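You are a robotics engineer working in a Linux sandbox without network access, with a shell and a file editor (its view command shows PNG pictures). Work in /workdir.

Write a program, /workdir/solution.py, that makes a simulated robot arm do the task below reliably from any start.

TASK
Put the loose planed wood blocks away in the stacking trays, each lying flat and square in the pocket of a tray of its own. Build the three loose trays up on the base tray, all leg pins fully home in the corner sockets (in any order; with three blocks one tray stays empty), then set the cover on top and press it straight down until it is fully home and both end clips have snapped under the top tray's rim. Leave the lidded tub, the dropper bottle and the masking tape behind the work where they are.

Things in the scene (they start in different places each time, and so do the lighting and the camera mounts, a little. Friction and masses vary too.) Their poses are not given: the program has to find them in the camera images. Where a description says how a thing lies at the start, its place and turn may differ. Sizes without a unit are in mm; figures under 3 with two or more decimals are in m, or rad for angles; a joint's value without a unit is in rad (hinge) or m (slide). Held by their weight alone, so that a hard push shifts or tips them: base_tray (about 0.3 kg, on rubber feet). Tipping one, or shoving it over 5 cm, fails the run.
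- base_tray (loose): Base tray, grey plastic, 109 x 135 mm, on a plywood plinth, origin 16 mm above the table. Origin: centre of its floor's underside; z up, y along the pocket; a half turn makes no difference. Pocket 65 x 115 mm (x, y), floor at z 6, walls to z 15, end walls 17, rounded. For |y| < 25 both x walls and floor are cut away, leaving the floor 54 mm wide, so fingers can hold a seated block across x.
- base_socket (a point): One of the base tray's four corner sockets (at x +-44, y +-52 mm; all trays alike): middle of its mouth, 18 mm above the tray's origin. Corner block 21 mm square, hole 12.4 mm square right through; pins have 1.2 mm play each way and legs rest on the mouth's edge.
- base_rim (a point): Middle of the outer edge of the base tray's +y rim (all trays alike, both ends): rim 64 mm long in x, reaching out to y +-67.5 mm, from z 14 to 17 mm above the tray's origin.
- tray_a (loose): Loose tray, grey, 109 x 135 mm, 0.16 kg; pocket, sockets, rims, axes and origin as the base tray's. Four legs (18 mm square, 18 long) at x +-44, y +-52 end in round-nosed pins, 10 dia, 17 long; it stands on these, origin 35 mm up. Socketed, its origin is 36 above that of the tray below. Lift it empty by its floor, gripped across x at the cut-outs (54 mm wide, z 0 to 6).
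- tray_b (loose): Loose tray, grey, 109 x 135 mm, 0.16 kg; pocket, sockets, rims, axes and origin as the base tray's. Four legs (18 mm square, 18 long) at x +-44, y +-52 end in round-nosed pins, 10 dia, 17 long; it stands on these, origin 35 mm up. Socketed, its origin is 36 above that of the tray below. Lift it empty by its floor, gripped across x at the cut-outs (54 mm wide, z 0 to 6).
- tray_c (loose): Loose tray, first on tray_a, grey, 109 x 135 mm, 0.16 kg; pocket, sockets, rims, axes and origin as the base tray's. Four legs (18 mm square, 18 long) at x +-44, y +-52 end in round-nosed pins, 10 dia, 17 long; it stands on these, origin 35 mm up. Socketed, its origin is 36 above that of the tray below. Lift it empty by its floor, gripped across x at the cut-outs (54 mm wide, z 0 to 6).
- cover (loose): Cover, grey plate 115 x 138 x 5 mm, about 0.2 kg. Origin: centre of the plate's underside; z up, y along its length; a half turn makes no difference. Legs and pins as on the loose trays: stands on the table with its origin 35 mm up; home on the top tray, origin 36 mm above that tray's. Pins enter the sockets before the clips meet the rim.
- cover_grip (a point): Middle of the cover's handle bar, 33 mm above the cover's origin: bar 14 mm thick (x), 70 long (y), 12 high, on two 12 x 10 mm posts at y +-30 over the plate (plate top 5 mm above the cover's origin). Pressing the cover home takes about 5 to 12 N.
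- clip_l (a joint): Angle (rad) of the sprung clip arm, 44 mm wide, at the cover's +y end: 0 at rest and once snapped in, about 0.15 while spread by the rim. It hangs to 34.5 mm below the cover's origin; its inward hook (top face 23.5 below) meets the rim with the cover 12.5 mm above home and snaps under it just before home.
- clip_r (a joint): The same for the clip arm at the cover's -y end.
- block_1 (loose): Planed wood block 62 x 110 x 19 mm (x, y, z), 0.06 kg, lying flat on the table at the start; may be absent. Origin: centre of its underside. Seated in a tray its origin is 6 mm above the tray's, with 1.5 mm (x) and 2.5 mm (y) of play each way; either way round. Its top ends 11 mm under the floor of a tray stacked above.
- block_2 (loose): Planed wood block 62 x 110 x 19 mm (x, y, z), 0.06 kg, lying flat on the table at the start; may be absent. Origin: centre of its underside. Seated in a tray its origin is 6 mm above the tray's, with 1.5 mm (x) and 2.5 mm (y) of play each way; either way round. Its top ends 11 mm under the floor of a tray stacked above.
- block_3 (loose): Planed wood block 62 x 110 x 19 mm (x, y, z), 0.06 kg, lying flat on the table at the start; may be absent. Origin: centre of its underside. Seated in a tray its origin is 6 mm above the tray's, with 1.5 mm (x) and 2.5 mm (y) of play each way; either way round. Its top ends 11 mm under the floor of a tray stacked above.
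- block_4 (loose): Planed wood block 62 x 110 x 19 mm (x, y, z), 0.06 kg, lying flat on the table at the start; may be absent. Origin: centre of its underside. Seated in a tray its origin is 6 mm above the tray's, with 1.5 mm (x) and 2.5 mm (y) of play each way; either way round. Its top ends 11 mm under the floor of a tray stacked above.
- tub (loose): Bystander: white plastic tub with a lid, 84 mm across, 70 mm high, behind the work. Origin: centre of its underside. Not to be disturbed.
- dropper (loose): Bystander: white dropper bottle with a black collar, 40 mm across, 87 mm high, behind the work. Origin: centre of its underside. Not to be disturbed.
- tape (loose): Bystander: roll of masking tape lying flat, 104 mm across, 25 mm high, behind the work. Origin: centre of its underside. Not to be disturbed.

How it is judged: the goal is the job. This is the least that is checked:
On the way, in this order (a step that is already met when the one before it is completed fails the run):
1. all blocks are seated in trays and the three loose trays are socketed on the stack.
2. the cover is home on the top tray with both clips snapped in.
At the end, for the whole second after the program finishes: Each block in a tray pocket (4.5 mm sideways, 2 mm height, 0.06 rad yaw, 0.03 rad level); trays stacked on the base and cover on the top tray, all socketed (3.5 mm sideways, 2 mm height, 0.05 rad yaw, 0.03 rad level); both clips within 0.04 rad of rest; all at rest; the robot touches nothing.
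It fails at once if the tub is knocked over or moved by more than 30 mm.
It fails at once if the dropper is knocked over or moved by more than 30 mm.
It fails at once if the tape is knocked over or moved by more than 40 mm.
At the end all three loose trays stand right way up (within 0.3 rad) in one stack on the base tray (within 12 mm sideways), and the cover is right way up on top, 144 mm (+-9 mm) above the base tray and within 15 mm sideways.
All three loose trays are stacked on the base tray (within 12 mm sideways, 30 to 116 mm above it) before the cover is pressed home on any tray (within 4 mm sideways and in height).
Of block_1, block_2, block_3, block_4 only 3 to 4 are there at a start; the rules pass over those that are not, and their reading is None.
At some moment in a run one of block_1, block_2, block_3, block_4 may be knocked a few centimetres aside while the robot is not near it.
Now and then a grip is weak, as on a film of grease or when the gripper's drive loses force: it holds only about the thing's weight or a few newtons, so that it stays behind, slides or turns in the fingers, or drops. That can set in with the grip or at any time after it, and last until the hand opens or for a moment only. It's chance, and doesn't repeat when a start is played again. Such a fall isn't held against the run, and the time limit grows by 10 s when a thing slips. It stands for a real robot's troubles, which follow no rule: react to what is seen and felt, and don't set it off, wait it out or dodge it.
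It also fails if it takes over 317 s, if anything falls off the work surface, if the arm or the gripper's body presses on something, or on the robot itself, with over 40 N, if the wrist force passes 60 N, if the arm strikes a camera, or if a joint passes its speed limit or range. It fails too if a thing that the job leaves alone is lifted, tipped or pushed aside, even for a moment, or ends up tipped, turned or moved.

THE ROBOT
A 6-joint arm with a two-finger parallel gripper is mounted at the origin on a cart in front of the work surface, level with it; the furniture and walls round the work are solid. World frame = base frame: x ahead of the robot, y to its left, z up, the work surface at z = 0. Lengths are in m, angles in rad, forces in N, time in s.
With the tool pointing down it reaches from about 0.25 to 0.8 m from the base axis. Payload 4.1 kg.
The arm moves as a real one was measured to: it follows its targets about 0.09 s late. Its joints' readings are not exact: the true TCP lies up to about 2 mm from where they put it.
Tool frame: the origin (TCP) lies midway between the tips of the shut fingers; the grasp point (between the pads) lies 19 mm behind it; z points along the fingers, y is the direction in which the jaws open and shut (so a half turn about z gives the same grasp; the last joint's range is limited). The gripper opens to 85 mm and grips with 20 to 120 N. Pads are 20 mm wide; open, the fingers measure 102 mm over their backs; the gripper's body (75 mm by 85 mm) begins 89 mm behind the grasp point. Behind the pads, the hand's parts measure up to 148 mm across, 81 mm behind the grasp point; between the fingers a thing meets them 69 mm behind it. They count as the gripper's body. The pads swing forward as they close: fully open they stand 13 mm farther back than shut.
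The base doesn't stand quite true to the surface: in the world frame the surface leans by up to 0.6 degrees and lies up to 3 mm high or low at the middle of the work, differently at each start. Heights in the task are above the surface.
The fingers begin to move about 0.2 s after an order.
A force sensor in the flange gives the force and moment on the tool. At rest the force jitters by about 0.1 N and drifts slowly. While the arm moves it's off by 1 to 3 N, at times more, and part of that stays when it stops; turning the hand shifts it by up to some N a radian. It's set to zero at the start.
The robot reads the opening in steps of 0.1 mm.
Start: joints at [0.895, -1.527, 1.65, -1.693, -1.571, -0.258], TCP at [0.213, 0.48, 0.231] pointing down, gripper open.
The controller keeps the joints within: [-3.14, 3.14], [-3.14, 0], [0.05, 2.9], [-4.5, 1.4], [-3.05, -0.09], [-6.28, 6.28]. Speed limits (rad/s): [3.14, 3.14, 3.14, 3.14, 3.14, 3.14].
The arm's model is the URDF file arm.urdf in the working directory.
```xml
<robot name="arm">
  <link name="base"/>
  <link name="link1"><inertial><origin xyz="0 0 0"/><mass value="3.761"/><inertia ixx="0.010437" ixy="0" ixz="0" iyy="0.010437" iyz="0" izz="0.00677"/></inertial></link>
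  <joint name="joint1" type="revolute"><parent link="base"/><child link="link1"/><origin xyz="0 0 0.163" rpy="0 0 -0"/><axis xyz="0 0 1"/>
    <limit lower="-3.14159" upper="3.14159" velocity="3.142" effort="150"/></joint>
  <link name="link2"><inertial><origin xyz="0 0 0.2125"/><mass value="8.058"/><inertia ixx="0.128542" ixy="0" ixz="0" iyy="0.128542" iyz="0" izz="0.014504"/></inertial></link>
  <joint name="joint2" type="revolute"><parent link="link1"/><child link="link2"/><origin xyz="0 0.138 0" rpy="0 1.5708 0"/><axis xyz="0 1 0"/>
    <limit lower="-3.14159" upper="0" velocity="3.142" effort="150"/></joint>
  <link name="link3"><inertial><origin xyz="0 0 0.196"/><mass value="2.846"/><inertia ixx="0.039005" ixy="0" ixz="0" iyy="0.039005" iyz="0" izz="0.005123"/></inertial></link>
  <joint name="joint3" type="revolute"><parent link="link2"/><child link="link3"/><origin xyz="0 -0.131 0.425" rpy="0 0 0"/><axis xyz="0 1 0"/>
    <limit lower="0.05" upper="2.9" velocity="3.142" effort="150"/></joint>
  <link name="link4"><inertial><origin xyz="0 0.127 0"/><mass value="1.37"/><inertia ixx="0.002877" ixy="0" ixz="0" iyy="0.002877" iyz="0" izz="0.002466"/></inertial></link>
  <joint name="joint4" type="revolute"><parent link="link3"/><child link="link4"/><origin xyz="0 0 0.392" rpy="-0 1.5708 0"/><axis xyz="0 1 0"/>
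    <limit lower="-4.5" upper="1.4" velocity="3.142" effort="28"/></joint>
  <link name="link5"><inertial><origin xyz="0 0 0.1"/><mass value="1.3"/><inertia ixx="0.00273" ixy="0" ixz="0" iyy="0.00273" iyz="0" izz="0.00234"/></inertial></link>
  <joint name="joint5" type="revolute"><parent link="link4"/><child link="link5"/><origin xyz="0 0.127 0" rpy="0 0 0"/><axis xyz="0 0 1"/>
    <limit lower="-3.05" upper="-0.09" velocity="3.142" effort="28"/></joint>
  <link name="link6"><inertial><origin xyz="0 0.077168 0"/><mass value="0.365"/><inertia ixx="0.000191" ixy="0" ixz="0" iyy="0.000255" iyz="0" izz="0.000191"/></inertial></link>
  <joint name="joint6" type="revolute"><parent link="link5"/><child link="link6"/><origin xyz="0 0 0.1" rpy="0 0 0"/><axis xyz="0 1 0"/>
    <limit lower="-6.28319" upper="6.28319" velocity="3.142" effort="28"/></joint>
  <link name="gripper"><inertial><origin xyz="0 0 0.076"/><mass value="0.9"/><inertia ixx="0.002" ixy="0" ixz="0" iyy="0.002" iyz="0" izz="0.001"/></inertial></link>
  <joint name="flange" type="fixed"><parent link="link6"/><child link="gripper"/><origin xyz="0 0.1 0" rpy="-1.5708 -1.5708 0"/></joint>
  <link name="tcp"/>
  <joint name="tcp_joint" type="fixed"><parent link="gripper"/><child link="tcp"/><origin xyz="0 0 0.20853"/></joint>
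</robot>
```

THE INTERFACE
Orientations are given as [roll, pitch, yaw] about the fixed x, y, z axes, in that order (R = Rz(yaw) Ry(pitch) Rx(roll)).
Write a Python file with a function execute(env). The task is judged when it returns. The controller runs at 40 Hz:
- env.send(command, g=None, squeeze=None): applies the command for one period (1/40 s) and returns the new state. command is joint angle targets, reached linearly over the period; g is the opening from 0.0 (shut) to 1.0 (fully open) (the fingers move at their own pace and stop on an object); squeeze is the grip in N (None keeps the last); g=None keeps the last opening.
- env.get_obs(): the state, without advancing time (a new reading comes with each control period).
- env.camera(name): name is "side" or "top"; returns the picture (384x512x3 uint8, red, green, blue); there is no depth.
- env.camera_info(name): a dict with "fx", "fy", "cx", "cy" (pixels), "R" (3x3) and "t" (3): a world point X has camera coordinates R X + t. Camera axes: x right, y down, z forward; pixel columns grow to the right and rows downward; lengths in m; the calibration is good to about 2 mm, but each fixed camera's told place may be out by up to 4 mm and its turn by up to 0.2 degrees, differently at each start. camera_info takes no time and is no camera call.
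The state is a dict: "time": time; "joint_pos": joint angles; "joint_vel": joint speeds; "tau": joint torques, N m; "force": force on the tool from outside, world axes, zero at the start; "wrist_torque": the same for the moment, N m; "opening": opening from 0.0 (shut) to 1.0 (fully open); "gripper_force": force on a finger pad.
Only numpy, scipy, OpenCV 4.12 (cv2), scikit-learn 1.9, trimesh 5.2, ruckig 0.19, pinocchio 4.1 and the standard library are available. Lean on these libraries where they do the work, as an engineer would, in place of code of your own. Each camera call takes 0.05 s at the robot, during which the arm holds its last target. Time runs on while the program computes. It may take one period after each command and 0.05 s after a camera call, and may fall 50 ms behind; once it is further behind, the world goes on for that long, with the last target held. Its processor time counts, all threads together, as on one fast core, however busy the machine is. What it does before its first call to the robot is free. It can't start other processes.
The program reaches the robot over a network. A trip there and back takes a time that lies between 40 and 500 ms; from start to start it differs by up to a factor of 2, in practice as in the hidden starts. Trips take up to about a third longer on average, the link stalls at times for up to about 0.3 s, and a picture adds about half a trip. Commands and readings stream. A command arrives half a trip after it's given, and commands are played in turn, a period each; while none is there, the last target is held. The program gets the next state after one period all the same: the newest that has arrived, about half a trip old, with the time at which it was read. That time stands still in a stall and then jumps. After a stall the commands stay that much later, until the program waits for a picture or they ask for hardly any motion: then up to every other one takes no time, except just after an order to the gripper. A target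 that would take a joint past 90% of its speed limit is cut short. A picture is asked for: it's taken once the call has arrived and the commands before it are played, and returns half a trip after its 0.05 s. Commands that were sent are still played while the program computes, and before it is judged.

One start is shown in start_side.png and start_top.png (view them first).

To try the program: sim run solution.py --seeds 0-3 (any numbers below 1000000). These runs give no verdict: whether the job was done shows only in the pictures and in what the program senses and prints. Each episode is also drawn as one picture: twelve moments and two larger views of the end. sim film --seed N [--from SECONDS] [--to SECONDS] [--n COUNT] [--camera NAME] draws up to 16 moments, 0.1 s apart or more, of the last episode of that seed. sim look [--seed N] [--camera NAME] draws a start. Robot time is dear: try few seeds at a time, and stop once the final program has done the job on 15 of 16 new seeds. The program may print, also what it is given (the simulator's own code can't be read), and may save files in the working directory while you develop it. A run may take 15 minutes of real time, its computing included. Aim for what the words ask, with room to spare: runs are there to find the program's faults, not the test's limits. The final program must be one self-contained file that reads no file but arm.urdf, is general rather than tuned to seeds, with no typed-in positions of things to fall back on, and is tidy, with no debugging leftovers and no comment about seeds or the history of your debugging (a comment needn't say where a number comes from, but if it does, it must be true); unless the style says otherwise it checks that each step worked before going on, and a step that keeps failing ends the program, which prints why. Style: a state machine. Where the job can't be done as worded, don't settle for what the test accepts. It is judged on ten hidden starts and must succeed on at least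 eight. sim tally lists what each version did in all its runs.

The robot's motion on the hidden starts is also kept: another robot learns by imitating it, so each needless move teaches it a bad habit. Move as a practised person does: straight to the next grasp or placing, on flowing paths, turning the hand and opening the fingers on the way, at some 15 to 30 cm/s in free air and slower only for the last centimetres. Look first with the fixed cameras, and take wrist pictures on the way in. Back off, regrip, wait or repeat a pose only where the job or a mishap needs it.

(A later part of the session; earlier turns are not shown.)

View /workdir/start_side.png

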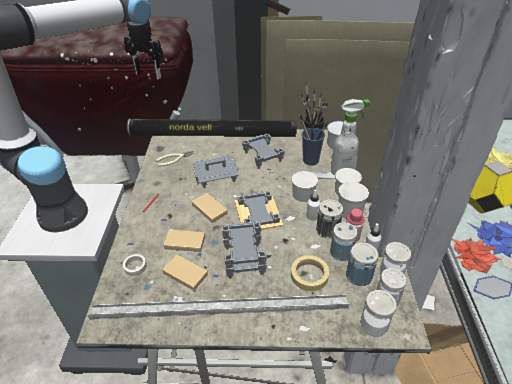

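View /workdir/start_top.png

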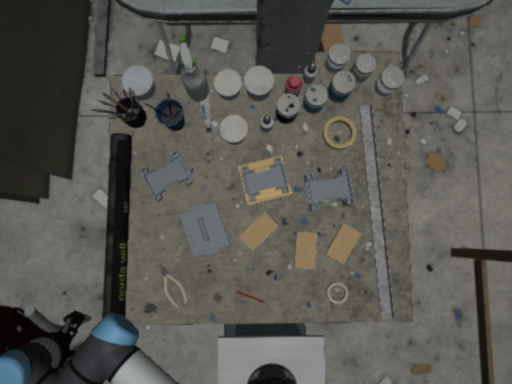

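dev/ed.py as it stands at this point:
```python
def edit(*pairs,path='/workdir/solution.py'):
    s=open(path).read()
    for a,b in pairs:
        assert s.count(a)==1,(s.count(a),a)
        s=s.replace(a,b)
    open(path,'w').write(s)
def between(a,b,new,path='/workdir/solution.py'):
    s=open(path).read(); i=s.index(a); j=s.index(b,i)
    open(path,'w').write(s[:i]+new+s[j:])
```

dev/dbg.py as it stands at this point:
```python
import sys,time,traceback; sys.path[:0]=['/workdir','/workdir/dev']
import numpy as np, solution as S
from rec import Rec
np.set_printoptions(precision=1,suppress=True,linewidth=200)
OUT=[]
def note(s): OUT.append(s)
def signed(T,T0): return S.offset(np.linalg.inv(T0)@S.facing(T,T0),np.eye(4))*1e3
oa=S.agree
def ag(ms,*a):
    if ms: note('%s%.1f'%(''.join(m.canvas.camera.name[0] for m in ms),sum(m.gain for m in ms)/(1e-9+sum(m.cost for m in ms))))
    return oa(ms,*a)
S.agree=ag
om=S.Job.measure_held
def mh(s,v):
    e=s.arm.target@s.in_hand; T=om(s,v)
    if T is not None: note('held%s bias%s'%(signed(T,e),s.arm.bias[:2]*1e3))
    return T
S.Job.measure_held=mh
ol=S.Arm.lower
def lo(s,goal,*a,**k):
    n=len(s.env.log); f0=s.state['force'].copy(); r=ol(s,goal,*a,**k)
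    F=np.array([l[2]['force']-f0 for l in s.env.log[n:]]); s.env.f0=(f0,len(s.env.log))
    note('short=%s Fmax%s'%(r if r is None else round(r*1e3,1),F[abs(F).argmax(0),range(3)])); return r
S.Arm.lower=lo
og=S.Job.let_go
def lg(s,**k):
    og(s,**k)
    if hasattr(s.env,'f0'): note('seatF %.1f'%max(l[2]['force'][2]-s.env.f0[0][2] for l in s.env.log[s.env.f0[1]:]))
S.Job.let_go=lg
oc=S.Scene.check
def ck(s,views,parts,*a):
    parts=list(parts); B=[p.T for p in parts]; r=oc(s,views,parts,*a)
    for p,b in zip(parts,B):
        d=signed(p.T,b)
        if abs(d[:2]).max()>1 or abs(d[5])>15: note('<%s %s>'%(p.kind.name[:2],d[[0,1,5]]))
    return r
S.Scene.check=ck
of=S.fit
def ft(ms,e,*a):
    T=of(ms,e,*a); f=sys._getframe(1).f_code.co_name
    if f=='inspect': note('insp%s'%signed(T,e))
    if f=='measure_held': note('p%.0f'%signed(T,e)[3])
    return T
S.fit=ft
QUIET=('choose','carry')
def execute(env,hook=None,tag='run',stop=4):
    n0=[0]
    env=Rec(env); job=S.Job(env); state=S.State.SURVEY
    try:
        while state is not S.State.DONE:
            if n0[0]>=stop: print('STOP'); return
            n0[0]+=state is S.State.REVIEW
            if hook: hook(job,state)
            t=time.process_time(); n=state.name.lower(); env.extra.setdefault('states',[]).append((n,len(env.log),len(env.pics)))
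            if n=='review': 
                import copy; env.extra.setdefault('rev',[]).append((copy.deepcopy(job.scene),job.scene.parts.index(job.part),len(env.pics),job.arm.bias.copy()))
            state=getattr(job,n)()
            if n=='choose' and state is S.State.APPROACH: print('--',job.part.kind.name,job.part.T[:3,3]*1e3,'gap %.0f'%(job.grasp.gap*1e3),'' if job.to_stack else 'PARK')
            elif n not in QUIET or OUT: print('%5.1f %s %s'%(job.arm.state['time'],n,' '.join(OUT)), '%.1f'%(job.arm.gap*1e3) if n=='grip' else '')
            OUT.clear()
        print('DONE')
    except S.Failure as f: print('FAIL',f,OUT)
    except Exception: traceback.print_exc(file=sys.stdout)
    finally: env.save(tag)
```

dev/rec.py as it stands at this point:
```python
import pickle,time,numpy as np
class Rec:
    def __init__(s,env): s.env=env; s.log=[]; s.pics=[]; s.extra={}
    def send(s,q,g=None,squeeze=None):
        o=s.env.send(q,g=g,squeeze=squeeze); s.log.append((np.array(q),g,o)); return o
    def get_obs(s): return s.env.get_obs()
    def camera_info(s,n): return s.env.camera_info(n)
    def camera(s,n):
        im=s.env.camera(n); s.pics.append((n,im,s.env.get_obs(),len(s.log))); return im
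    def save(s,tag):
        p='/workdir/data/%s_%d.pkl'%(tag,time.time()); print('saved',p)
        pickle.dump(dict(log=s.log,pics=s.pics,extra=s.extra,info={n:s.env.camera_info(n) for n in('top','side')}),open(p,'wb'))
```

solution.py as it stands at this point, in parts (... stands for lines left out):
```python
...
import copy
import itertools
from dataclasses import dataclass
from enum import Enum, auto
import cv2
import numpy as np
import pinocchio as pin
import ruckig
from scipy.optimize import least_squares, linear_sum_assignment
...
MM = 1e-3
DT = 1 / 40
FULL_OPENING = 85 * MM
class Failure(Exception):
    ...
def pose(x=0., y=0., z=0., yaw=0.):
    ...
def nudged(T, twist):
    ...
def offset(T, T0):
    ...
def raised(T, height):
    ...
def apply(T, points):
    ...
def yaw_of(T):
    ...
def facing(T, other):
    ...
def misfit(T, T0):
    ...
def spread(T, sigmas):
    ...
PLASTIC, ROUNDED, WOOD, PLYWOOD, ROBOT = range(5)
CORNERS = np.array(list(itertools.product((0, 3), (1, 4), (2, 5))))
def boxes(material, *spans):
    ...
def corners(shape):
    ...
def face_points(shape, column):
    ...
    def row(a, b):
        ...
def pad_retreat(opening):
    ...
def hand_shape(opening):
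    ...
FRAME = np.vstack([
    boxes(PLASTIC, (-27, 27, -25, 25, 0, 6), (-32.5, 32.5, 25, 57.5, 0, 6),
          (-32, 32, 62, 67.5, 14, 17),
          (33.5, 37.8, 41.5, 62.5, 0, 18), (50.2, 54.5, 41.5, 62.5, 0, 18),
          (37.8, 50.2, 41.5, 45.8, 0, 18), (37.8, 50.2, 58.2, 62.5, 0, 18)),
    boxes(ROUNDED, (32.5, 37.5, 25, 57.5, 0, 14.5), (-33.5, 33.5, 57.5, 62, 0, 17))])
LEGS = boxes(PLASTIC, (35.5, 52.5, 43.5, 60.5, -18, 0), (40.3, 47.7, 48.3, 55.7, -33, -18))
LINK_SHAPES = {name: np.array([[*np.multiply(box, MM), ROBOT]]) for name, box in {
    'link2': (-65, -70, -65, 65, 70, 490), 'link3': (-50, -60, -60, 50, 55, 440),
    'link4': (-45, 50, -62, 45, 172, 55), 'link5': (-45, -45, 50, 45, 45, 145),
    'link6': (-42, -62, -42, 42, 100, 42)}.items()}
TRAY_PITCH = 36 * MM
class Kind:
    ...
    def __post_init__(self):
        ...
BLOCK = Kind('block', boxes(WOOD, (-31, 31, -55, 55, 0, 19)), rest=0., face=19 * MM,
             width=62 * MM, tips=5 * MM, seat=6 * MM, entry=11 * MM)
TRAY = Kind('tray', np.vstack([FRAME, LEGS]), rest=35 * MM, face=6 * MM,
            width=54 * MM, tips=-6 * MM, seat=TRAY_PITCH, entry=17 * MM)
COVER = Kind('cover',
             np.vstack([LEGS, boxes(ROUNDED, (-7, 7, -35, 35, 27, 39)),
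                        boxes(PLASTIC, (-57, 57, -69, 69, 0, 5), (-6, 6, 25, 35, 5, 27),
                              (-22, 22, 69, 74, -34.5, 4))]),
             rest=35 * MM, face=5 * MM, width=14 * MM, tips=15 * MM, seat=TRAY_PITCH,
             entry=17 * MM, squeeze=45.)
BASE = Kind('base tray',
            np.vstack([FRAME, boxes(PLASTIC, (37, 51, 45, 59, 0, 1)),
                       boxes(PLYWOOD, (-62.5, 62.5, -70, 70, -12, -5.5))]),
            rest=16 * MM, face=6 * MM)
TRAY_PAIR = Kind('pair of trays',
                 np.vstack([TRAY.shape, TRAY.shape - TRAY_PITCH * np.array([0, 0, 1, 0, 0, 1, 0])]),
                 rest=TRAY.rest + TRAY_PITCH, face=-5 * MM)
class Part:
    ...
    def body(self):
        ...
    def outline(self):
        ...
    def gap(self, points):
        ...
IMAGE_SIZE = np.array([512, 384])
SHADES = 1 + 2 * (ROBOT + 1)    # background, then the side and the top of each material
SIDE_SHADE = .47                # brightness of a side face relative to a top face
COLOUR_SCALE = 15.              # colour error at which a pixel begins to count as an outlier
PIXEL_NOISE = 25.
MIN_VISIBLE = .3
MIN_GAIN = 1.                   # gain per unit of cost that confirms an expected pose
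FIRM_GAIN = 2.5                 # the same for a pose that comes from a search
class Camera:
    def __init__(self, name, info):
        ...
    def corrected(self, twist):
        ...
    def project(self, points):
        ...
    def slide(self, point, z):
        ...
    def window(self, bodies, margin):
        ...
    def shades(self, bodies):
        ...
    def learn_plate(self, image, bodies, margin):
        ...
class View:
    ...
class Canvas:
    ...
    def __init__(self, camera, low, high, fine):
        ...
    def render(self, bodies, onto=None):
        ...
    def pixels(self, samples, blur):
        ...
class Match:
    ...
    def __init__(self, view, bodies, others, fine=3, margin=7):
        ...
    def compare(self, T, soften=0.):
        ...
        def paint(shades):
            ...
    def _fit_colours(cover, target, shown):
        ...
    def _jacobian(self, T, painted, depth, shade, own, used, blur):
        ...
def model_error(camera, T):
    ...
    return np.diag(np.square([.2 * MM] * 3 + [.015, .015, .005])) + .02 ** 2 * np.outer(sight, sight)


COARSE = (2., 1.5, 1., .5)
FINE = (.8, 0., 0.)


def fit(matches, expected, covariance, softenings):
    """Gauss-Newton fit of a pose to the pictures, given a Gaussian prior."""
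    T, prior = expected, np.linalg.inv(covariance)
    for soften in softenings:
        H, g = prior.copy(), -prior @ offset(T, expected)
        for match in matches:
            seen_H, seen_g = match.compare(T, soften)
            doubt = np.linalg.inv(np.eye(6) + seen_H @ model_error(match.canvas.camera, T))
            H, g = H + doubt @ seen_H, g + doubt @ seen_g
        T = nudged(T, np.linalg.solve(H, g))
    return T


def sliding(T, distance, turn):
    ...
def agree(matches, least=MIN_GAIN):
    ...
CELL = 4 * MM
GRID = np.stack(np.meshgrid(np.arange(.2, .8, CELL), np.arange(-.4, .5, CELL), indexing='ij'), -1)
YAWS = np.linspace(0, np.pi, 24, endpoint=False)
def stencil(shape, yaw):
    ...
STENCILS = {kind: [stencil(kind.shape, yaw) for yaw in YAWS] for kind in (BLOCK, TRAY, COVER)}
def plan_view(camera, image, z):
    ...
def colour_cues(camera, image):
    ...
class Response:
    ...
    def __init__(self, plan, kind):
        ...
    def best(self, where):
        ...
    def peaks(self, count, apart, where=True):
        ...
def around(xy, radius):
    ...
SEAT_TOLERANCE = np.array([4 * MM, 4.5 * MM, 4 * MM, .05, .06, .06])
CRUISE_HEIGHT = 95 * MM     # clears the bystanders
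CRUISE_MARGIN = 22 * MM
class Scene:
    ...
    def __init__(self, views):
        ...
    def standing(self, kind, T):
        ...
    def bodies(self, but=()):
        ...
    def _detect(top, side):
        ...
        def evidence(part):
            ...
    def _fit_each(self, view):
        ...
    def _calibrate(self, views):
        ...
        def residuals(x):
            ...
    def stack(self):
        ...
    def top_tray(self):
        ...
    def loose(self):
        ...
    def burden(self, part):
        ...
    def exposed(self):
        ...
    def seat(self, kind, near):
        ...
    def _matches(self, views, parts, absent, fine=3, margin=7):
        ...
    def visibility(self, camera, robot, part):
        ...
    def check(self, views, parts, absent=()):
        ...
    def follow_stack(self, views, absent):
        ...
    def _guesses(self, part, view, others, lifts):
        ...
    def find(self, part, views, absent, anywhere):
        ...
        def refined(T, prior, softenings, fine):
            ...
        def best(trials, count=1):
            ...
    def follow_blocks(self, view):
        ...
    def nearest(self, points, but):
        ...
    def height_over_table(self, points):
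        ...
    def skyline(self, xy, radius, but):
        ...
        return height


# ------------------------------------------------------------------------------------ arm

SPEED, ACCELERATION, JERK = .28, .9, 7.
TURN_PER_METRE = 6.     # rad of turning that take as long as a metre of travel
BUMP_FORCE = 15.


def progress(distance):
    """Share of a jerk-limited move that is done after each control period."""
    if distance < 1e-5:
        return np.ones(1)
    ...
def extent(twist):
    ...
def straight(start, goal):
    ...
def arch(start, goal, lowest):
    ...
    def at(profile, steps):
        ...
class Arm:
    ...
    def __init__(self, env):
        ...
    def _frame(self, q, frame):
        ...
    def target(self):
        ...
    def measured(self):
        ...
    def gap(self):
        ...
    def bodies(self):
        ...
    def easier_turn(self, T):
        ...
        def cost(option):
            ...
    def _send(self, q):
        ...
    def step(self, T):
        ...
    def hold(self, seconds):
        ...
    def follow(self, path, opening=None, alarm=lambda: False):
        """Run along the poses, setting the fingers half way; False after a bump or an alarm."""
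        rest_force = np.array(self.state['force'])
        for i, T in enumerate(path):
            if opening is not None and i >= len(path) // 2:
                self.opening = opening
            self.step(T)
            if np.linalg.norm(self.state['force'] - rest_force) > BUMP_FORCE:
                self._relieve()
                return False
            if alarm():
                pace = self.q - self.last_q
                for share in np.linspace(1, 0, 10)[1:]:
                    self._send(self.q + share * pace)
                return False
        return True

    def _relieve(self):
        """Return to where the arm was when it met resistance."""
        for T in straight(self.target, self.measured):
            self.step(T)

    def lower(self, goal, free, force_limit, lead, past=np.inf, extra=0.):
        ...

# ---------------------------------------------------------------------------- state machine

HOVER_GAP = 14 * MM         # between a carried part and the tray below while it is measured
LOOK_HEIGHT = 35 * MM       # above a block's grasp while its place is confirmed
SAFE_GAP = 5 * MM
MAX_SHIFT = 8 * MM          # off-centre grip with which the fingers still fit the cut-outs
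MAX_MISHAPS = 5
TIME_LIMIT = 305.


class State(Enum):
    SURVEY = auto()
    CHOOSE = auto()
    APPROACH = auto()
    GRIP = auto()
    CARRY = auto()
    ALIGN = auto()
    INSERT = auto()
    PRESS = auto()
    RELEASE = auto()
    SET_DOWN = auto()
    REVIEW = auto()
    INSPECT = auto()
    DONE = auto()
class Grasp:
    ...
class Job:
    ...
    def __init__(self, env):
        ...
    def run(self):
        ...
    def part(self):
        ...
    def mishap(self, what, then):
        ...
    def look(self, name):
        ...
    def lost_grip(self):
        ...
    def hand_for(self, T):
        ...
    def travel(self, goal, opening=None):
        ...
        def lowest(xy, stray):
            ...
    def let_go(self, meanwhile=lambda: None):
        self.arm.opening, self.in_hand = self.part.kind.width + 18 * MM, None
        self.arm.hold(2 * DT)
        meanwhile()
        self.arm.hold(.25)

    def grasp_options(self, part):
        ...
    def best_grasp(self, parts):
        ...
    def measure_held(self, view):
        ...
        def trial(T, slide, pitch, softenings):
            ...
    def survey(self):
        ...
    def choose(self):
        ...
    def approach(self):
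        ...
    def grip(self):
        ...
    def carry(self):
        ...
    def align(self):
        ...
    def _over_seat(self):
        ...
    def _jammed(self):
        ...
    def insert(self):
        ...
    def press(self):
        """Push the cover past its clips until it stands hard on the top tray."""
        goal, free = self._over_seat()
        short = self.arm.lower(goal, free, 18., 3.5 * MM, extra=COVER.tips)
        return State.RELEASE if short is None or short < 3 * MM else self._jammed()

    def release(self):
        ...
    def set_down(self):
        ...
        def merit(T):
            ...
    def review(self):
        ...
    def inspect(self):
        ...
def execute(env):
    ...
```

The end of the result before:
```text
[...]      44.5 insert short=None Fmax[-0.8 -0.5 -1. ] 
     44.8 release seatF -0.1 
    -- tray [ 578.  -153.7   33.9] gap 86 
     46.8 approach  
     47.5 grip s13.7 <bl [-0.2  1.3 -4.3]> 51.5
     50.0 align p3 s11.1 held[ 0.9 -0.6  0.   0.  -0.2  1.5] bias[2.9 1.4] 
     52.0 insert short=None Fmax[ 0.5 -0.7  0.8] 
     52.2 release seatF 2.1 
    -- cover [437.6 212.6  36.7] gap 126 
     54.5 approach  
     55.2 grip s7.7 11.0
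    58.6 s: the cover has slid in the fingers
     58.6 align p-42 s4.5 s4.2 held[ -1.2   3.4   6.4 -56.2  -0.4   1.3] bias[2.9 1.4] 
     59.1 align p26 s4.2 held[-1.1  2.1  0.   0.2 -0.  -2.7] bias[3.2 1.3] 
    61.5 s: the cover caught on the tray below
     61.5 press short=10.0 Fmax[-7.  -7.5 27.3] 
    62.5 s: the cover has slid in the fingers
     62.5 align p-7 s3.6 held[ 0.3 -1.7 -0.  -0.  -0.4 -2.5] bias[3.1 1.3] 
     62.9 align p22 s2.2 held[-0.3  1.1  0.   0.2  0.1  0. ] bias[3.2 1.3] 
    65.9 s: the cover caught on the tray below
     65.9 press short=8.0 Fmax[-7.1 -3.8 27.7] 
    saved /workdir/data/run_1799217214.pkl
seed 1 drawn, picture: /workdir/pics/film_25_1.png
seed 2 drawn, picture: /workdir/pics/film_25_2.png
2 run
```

```bash
cd /workdir; sim film --seed 1 --from 63.5 --to 66.3 --n 8 --camera side;  sim film --seed 2 --from 55 --to 68.6 --n 12 --camera side; ls data | grep -v '^c'
```

View /workdir/pics/film_25_1.png

View /workdir/pics/film_25_2.png

```text
picture: /workdir/pics/part_1_1.png
picture: /workdir/pics/part_2_2.png
fits.pkl
probe_1799216059.pkl
```

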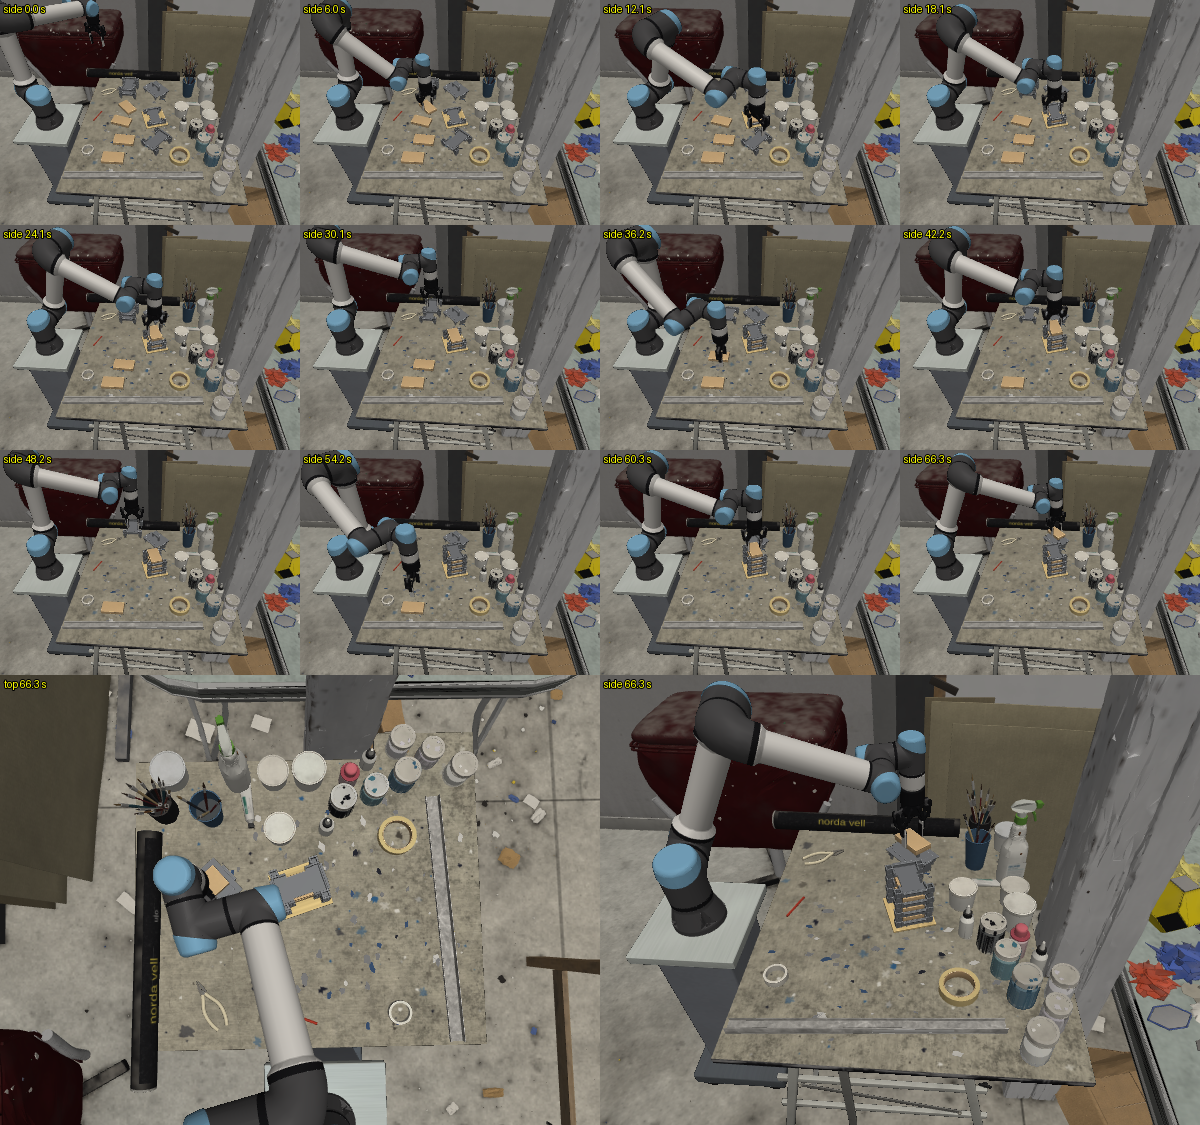

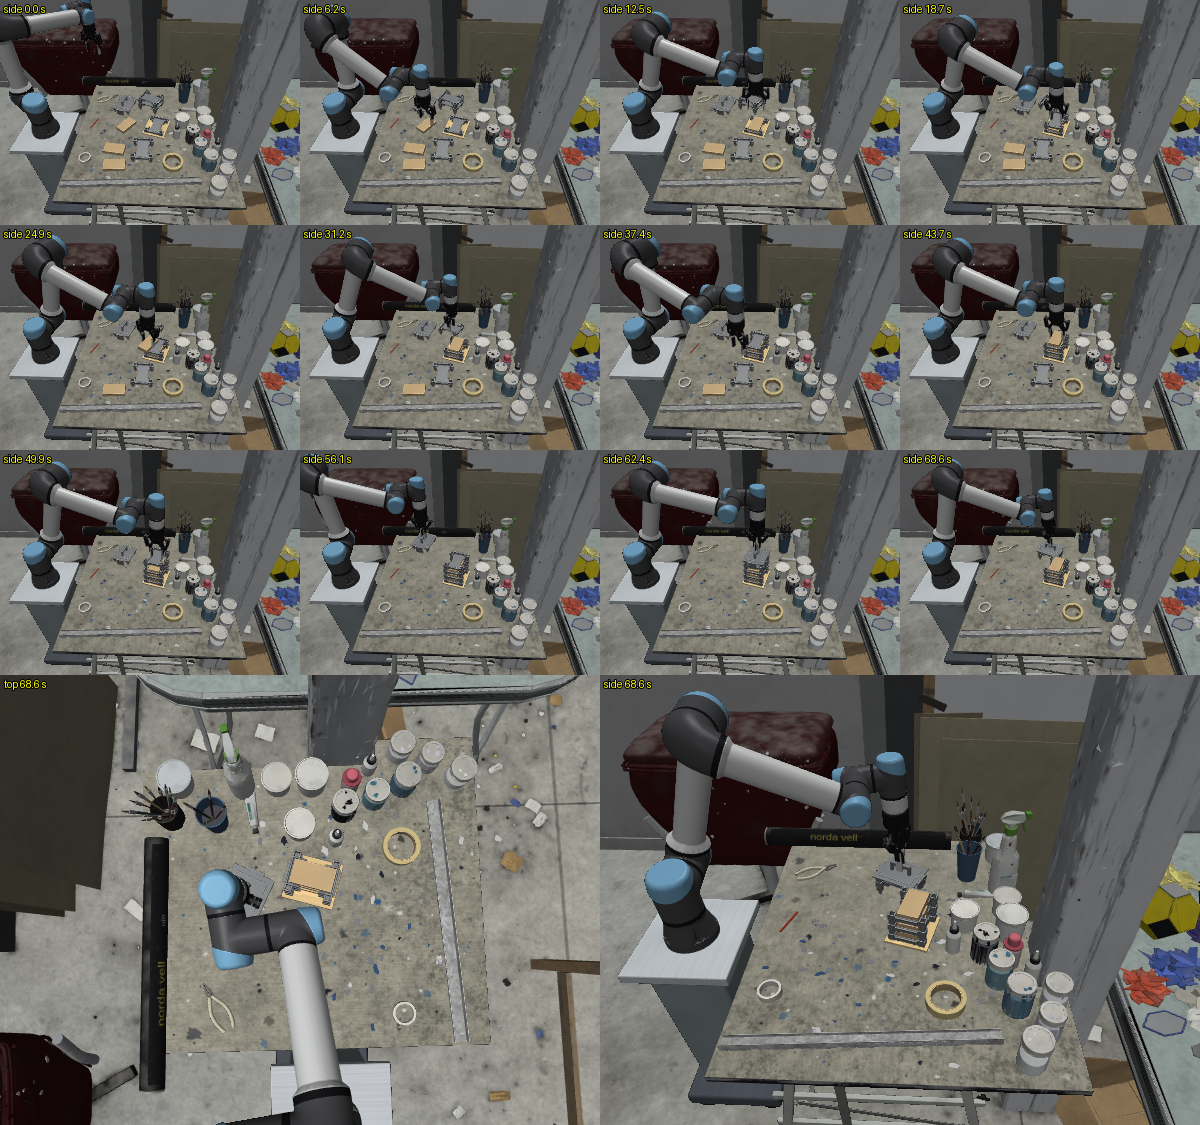

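```bash
cd /workdir; python - <<'E'
import sys; sys.path.insert(0,'dev')
from ed import *
edit(("""        self.arm.opening, self.in_hand = self.part.kind.width + 18 * MM, None
""","""        self.arm.opening = self.arm.opening or min(self.arm.gap + 20 * MM, FULL_OPENING)
        self.in_hand = None
"""),
("""        rest_force = np.array(self.state['force'])
        for i""","""        limit = max(BUMP_FORCE, np.linalg.norm(self.state['force']) + BUMP_FORCE / 2)
        for i"""),
("np.linalg.norm(self.state['force'] - rest_force) > BUMP_FORCE","np.linalg.norm(self.state['force']) > limit"),
("BUMP_FORCE = 15.","BUMP_FORCE = 18."),
("""            self.step(T)

    def lower""","""            self.step(T)
        self.hold(.25)

    def lower"""),
("""def fit(matches, expected, covariance, softenings):""","""def fit(matches, expected, covariance, softenings, start=None):"""),
("    T, prior = expected, np.linalg.inv(covariance)","    T, prior = expected if start is None else start, np.linalg.inv(covariance)"),
("""        return State.RELEASE if short is None or short < 3 * MM else self._jammed()
""","""        # Once a clip may have caught, lifting would pull the tray along: let go and look instead.
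        return State.RELEASE if short is None or short < CLIP_TRAVEL else self._jammed()
"""),
("MAX_MISHAPS = 5","CLIP_TRAVEL = 12.5 * MM\nMAX_MISHAPS = 5"),
)
edit(("            OUT.clear()","            OUT.clear()\n            if n in('align','press','review','inspect'): env.save(tag,True)"),
("            if n=='review': ","            if n in('review','align','inspect'): "),
("(copy.deepcopy(job.scene),job.scene.parts.index(job.part),len(env.pics),job.arm.bias.copy())","(n,[(p.kind.name,p.T) for p in job.scene.parts],job.scene.parts.index(job.part),len(env.pics),job.arm.bias.copy(),job.in_hand,job.picked_at,job.bias_covariance.copy(),job.arm.q)"),
path='dev/dbg.py')
between("    def save","XXX" if 0 else "        pickle.dump","""    def save(s,tag,quiet=False):
        if not hasattr(s,'p'): s.p='/workdir/data/%s_%d.pkl'%(tag,time.time()*10%1e6); print('file',s.p)
        p=s.p+'.tmp'
""",path='dev/rec.py')
edit(("open(p,'wb'))","open(p,'wb')); os.replace(p,s.p)"),("import pickle,","import os,pickle,"),path='dev/rec.py')
E
sim run dev/dbg.py --seeds 2; ls -la data | grep run
```

```text
seed 2: ran (65.85 s, 2.18 s of it while the program computed)
  peaks (forces smoothed over 0.04 s; joint_speed as a share of its limit): {'wrist_N': 29.75, 'joint_speed': 0.42}
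  printed:
      0.6 survey ts6.6 ts15.3 ts17.4 ts18.1 ts3.6 ts4.9 ts4.4 
    -- block [467.4  46.5   0.3] gap 38 
      5.5 approach s12.3 s12.3 s12.7 
      6.2 grip s5.7 s5.8 s5.5 59.7
      8.5 align p-16 s10.1 held[-3.   0.3 -0.  -0.2 -0.2 -0.6] bias[ 2.5 -0.4] 
    file /workdir/data/run_173084.pkl
     10.4 insert short=None Fmax[-0.5 -0.8  0.8] 
     10.7 release s9.5 s9.1 seatF 0.4 
    -- tray [605.  214.4  73.5] gap 21 
     12.9 approach  
     13.6 grip s5.4 s4.6 s12.5 51.4
     16.0 align p3 s11.3 held[ 0.7  0.9 -0.   0.   0.  -1.5] bias[3.  0.1] 
     18.2 insert short=None Fmax[-0.5 -0.7 -1.3] 
     18.5 release s9.4 s9.1 seatF 10.5 
    -- block [ 426.3 -133.8   -1.6] gap 19 
     21.8 approach s10.7 s11.3 <bl [1.1 0.5 5.8]> 
     22.4 grip s5.3 s2.5 <tr [1.3 0.  6.9]> s8.5 <tr [ 0.3  1.4 -1.4]> 59.7
     24.9 align p-1 s15.0 held[ 0.  -1.5 -0.  -0.   0.2 -0.7] bias[3. 1.] 
     26.9 insert short=None Fmax[-0.6 -0.8  0.9] 
     27.1 release s9.4 <bl [-1.1 -0.5 -5.3]> seatF 0.2 
    -- tray [605.7 216.1  37.5] gap 31 
     29.3 approach  
     30.0 grip s5.3 s4.9 s13.5 51.4
     32.7 align p5 s10.1 held[ 0.6 -0.7  0.   0.1 -0.2 -2. ] bias[2.9 0.6] 
     34.8 insert short=None Fmax[ 0.9 -0.9 -1.3] 
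     35.1 release s9.6 seatF 10.9 
    -- block [ 441.8 -234.3   -2.5] gap 54 
     38.5 approach s6.5 <bl [1.7 0.7 3.4]> 
     39.1 grip s4.8 s6.9 <tr [ 0.1  1.3 -4.5]> 59.7
     41.9 align p-16 s17.5 held[-0.1 -2.1 -0.  -0.1  0.4 -1.2] bias[2.8 1.4] 
     43.7 insert short=None Fmax[0.9 0.6 1. ] 
     44.0 release seatF 0.6 
    -- tray [ 578.  -153.7   33.9] gap 86 
     46.0 approach  
     46.8 grip s14.0 <bl [-0.2  1.2 -4.9]> 51.5
     49.2 align p3 s11.6 held[ 0.8 -0.5  0.   0.  -0.1  1.1] bias[3.  1.3] 
     51.2 insert short=None Fmax[0.5 0.6 0.9] 
     51.5 release seatF 2.2 
    -- cover [437.6 212.6  36.7] gap 126 
     53.7 approach  
     54.5 grip s7.6 11.0
     57.2 align p-38 s4.4 held[ 0.  -1.5 -0.  -0.3 -0.2 -0.5] bias[3.  1.3] 
     62.7 press short=-10.0 Fmax[-8.5 -1.4 32.1] 
     63.1 release seatF 6.0 
     64.2 inspect insp[ -0.1  -0.    0.9 -17.9  -6.4   9.2] s3.9 
    DONE
seed 2 drawn, picture: /workdir/pics/film_26_2.png
1 run
-rw-r--r-- 1 agent agent 11096932 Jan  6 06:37 run_173084.pkl
```

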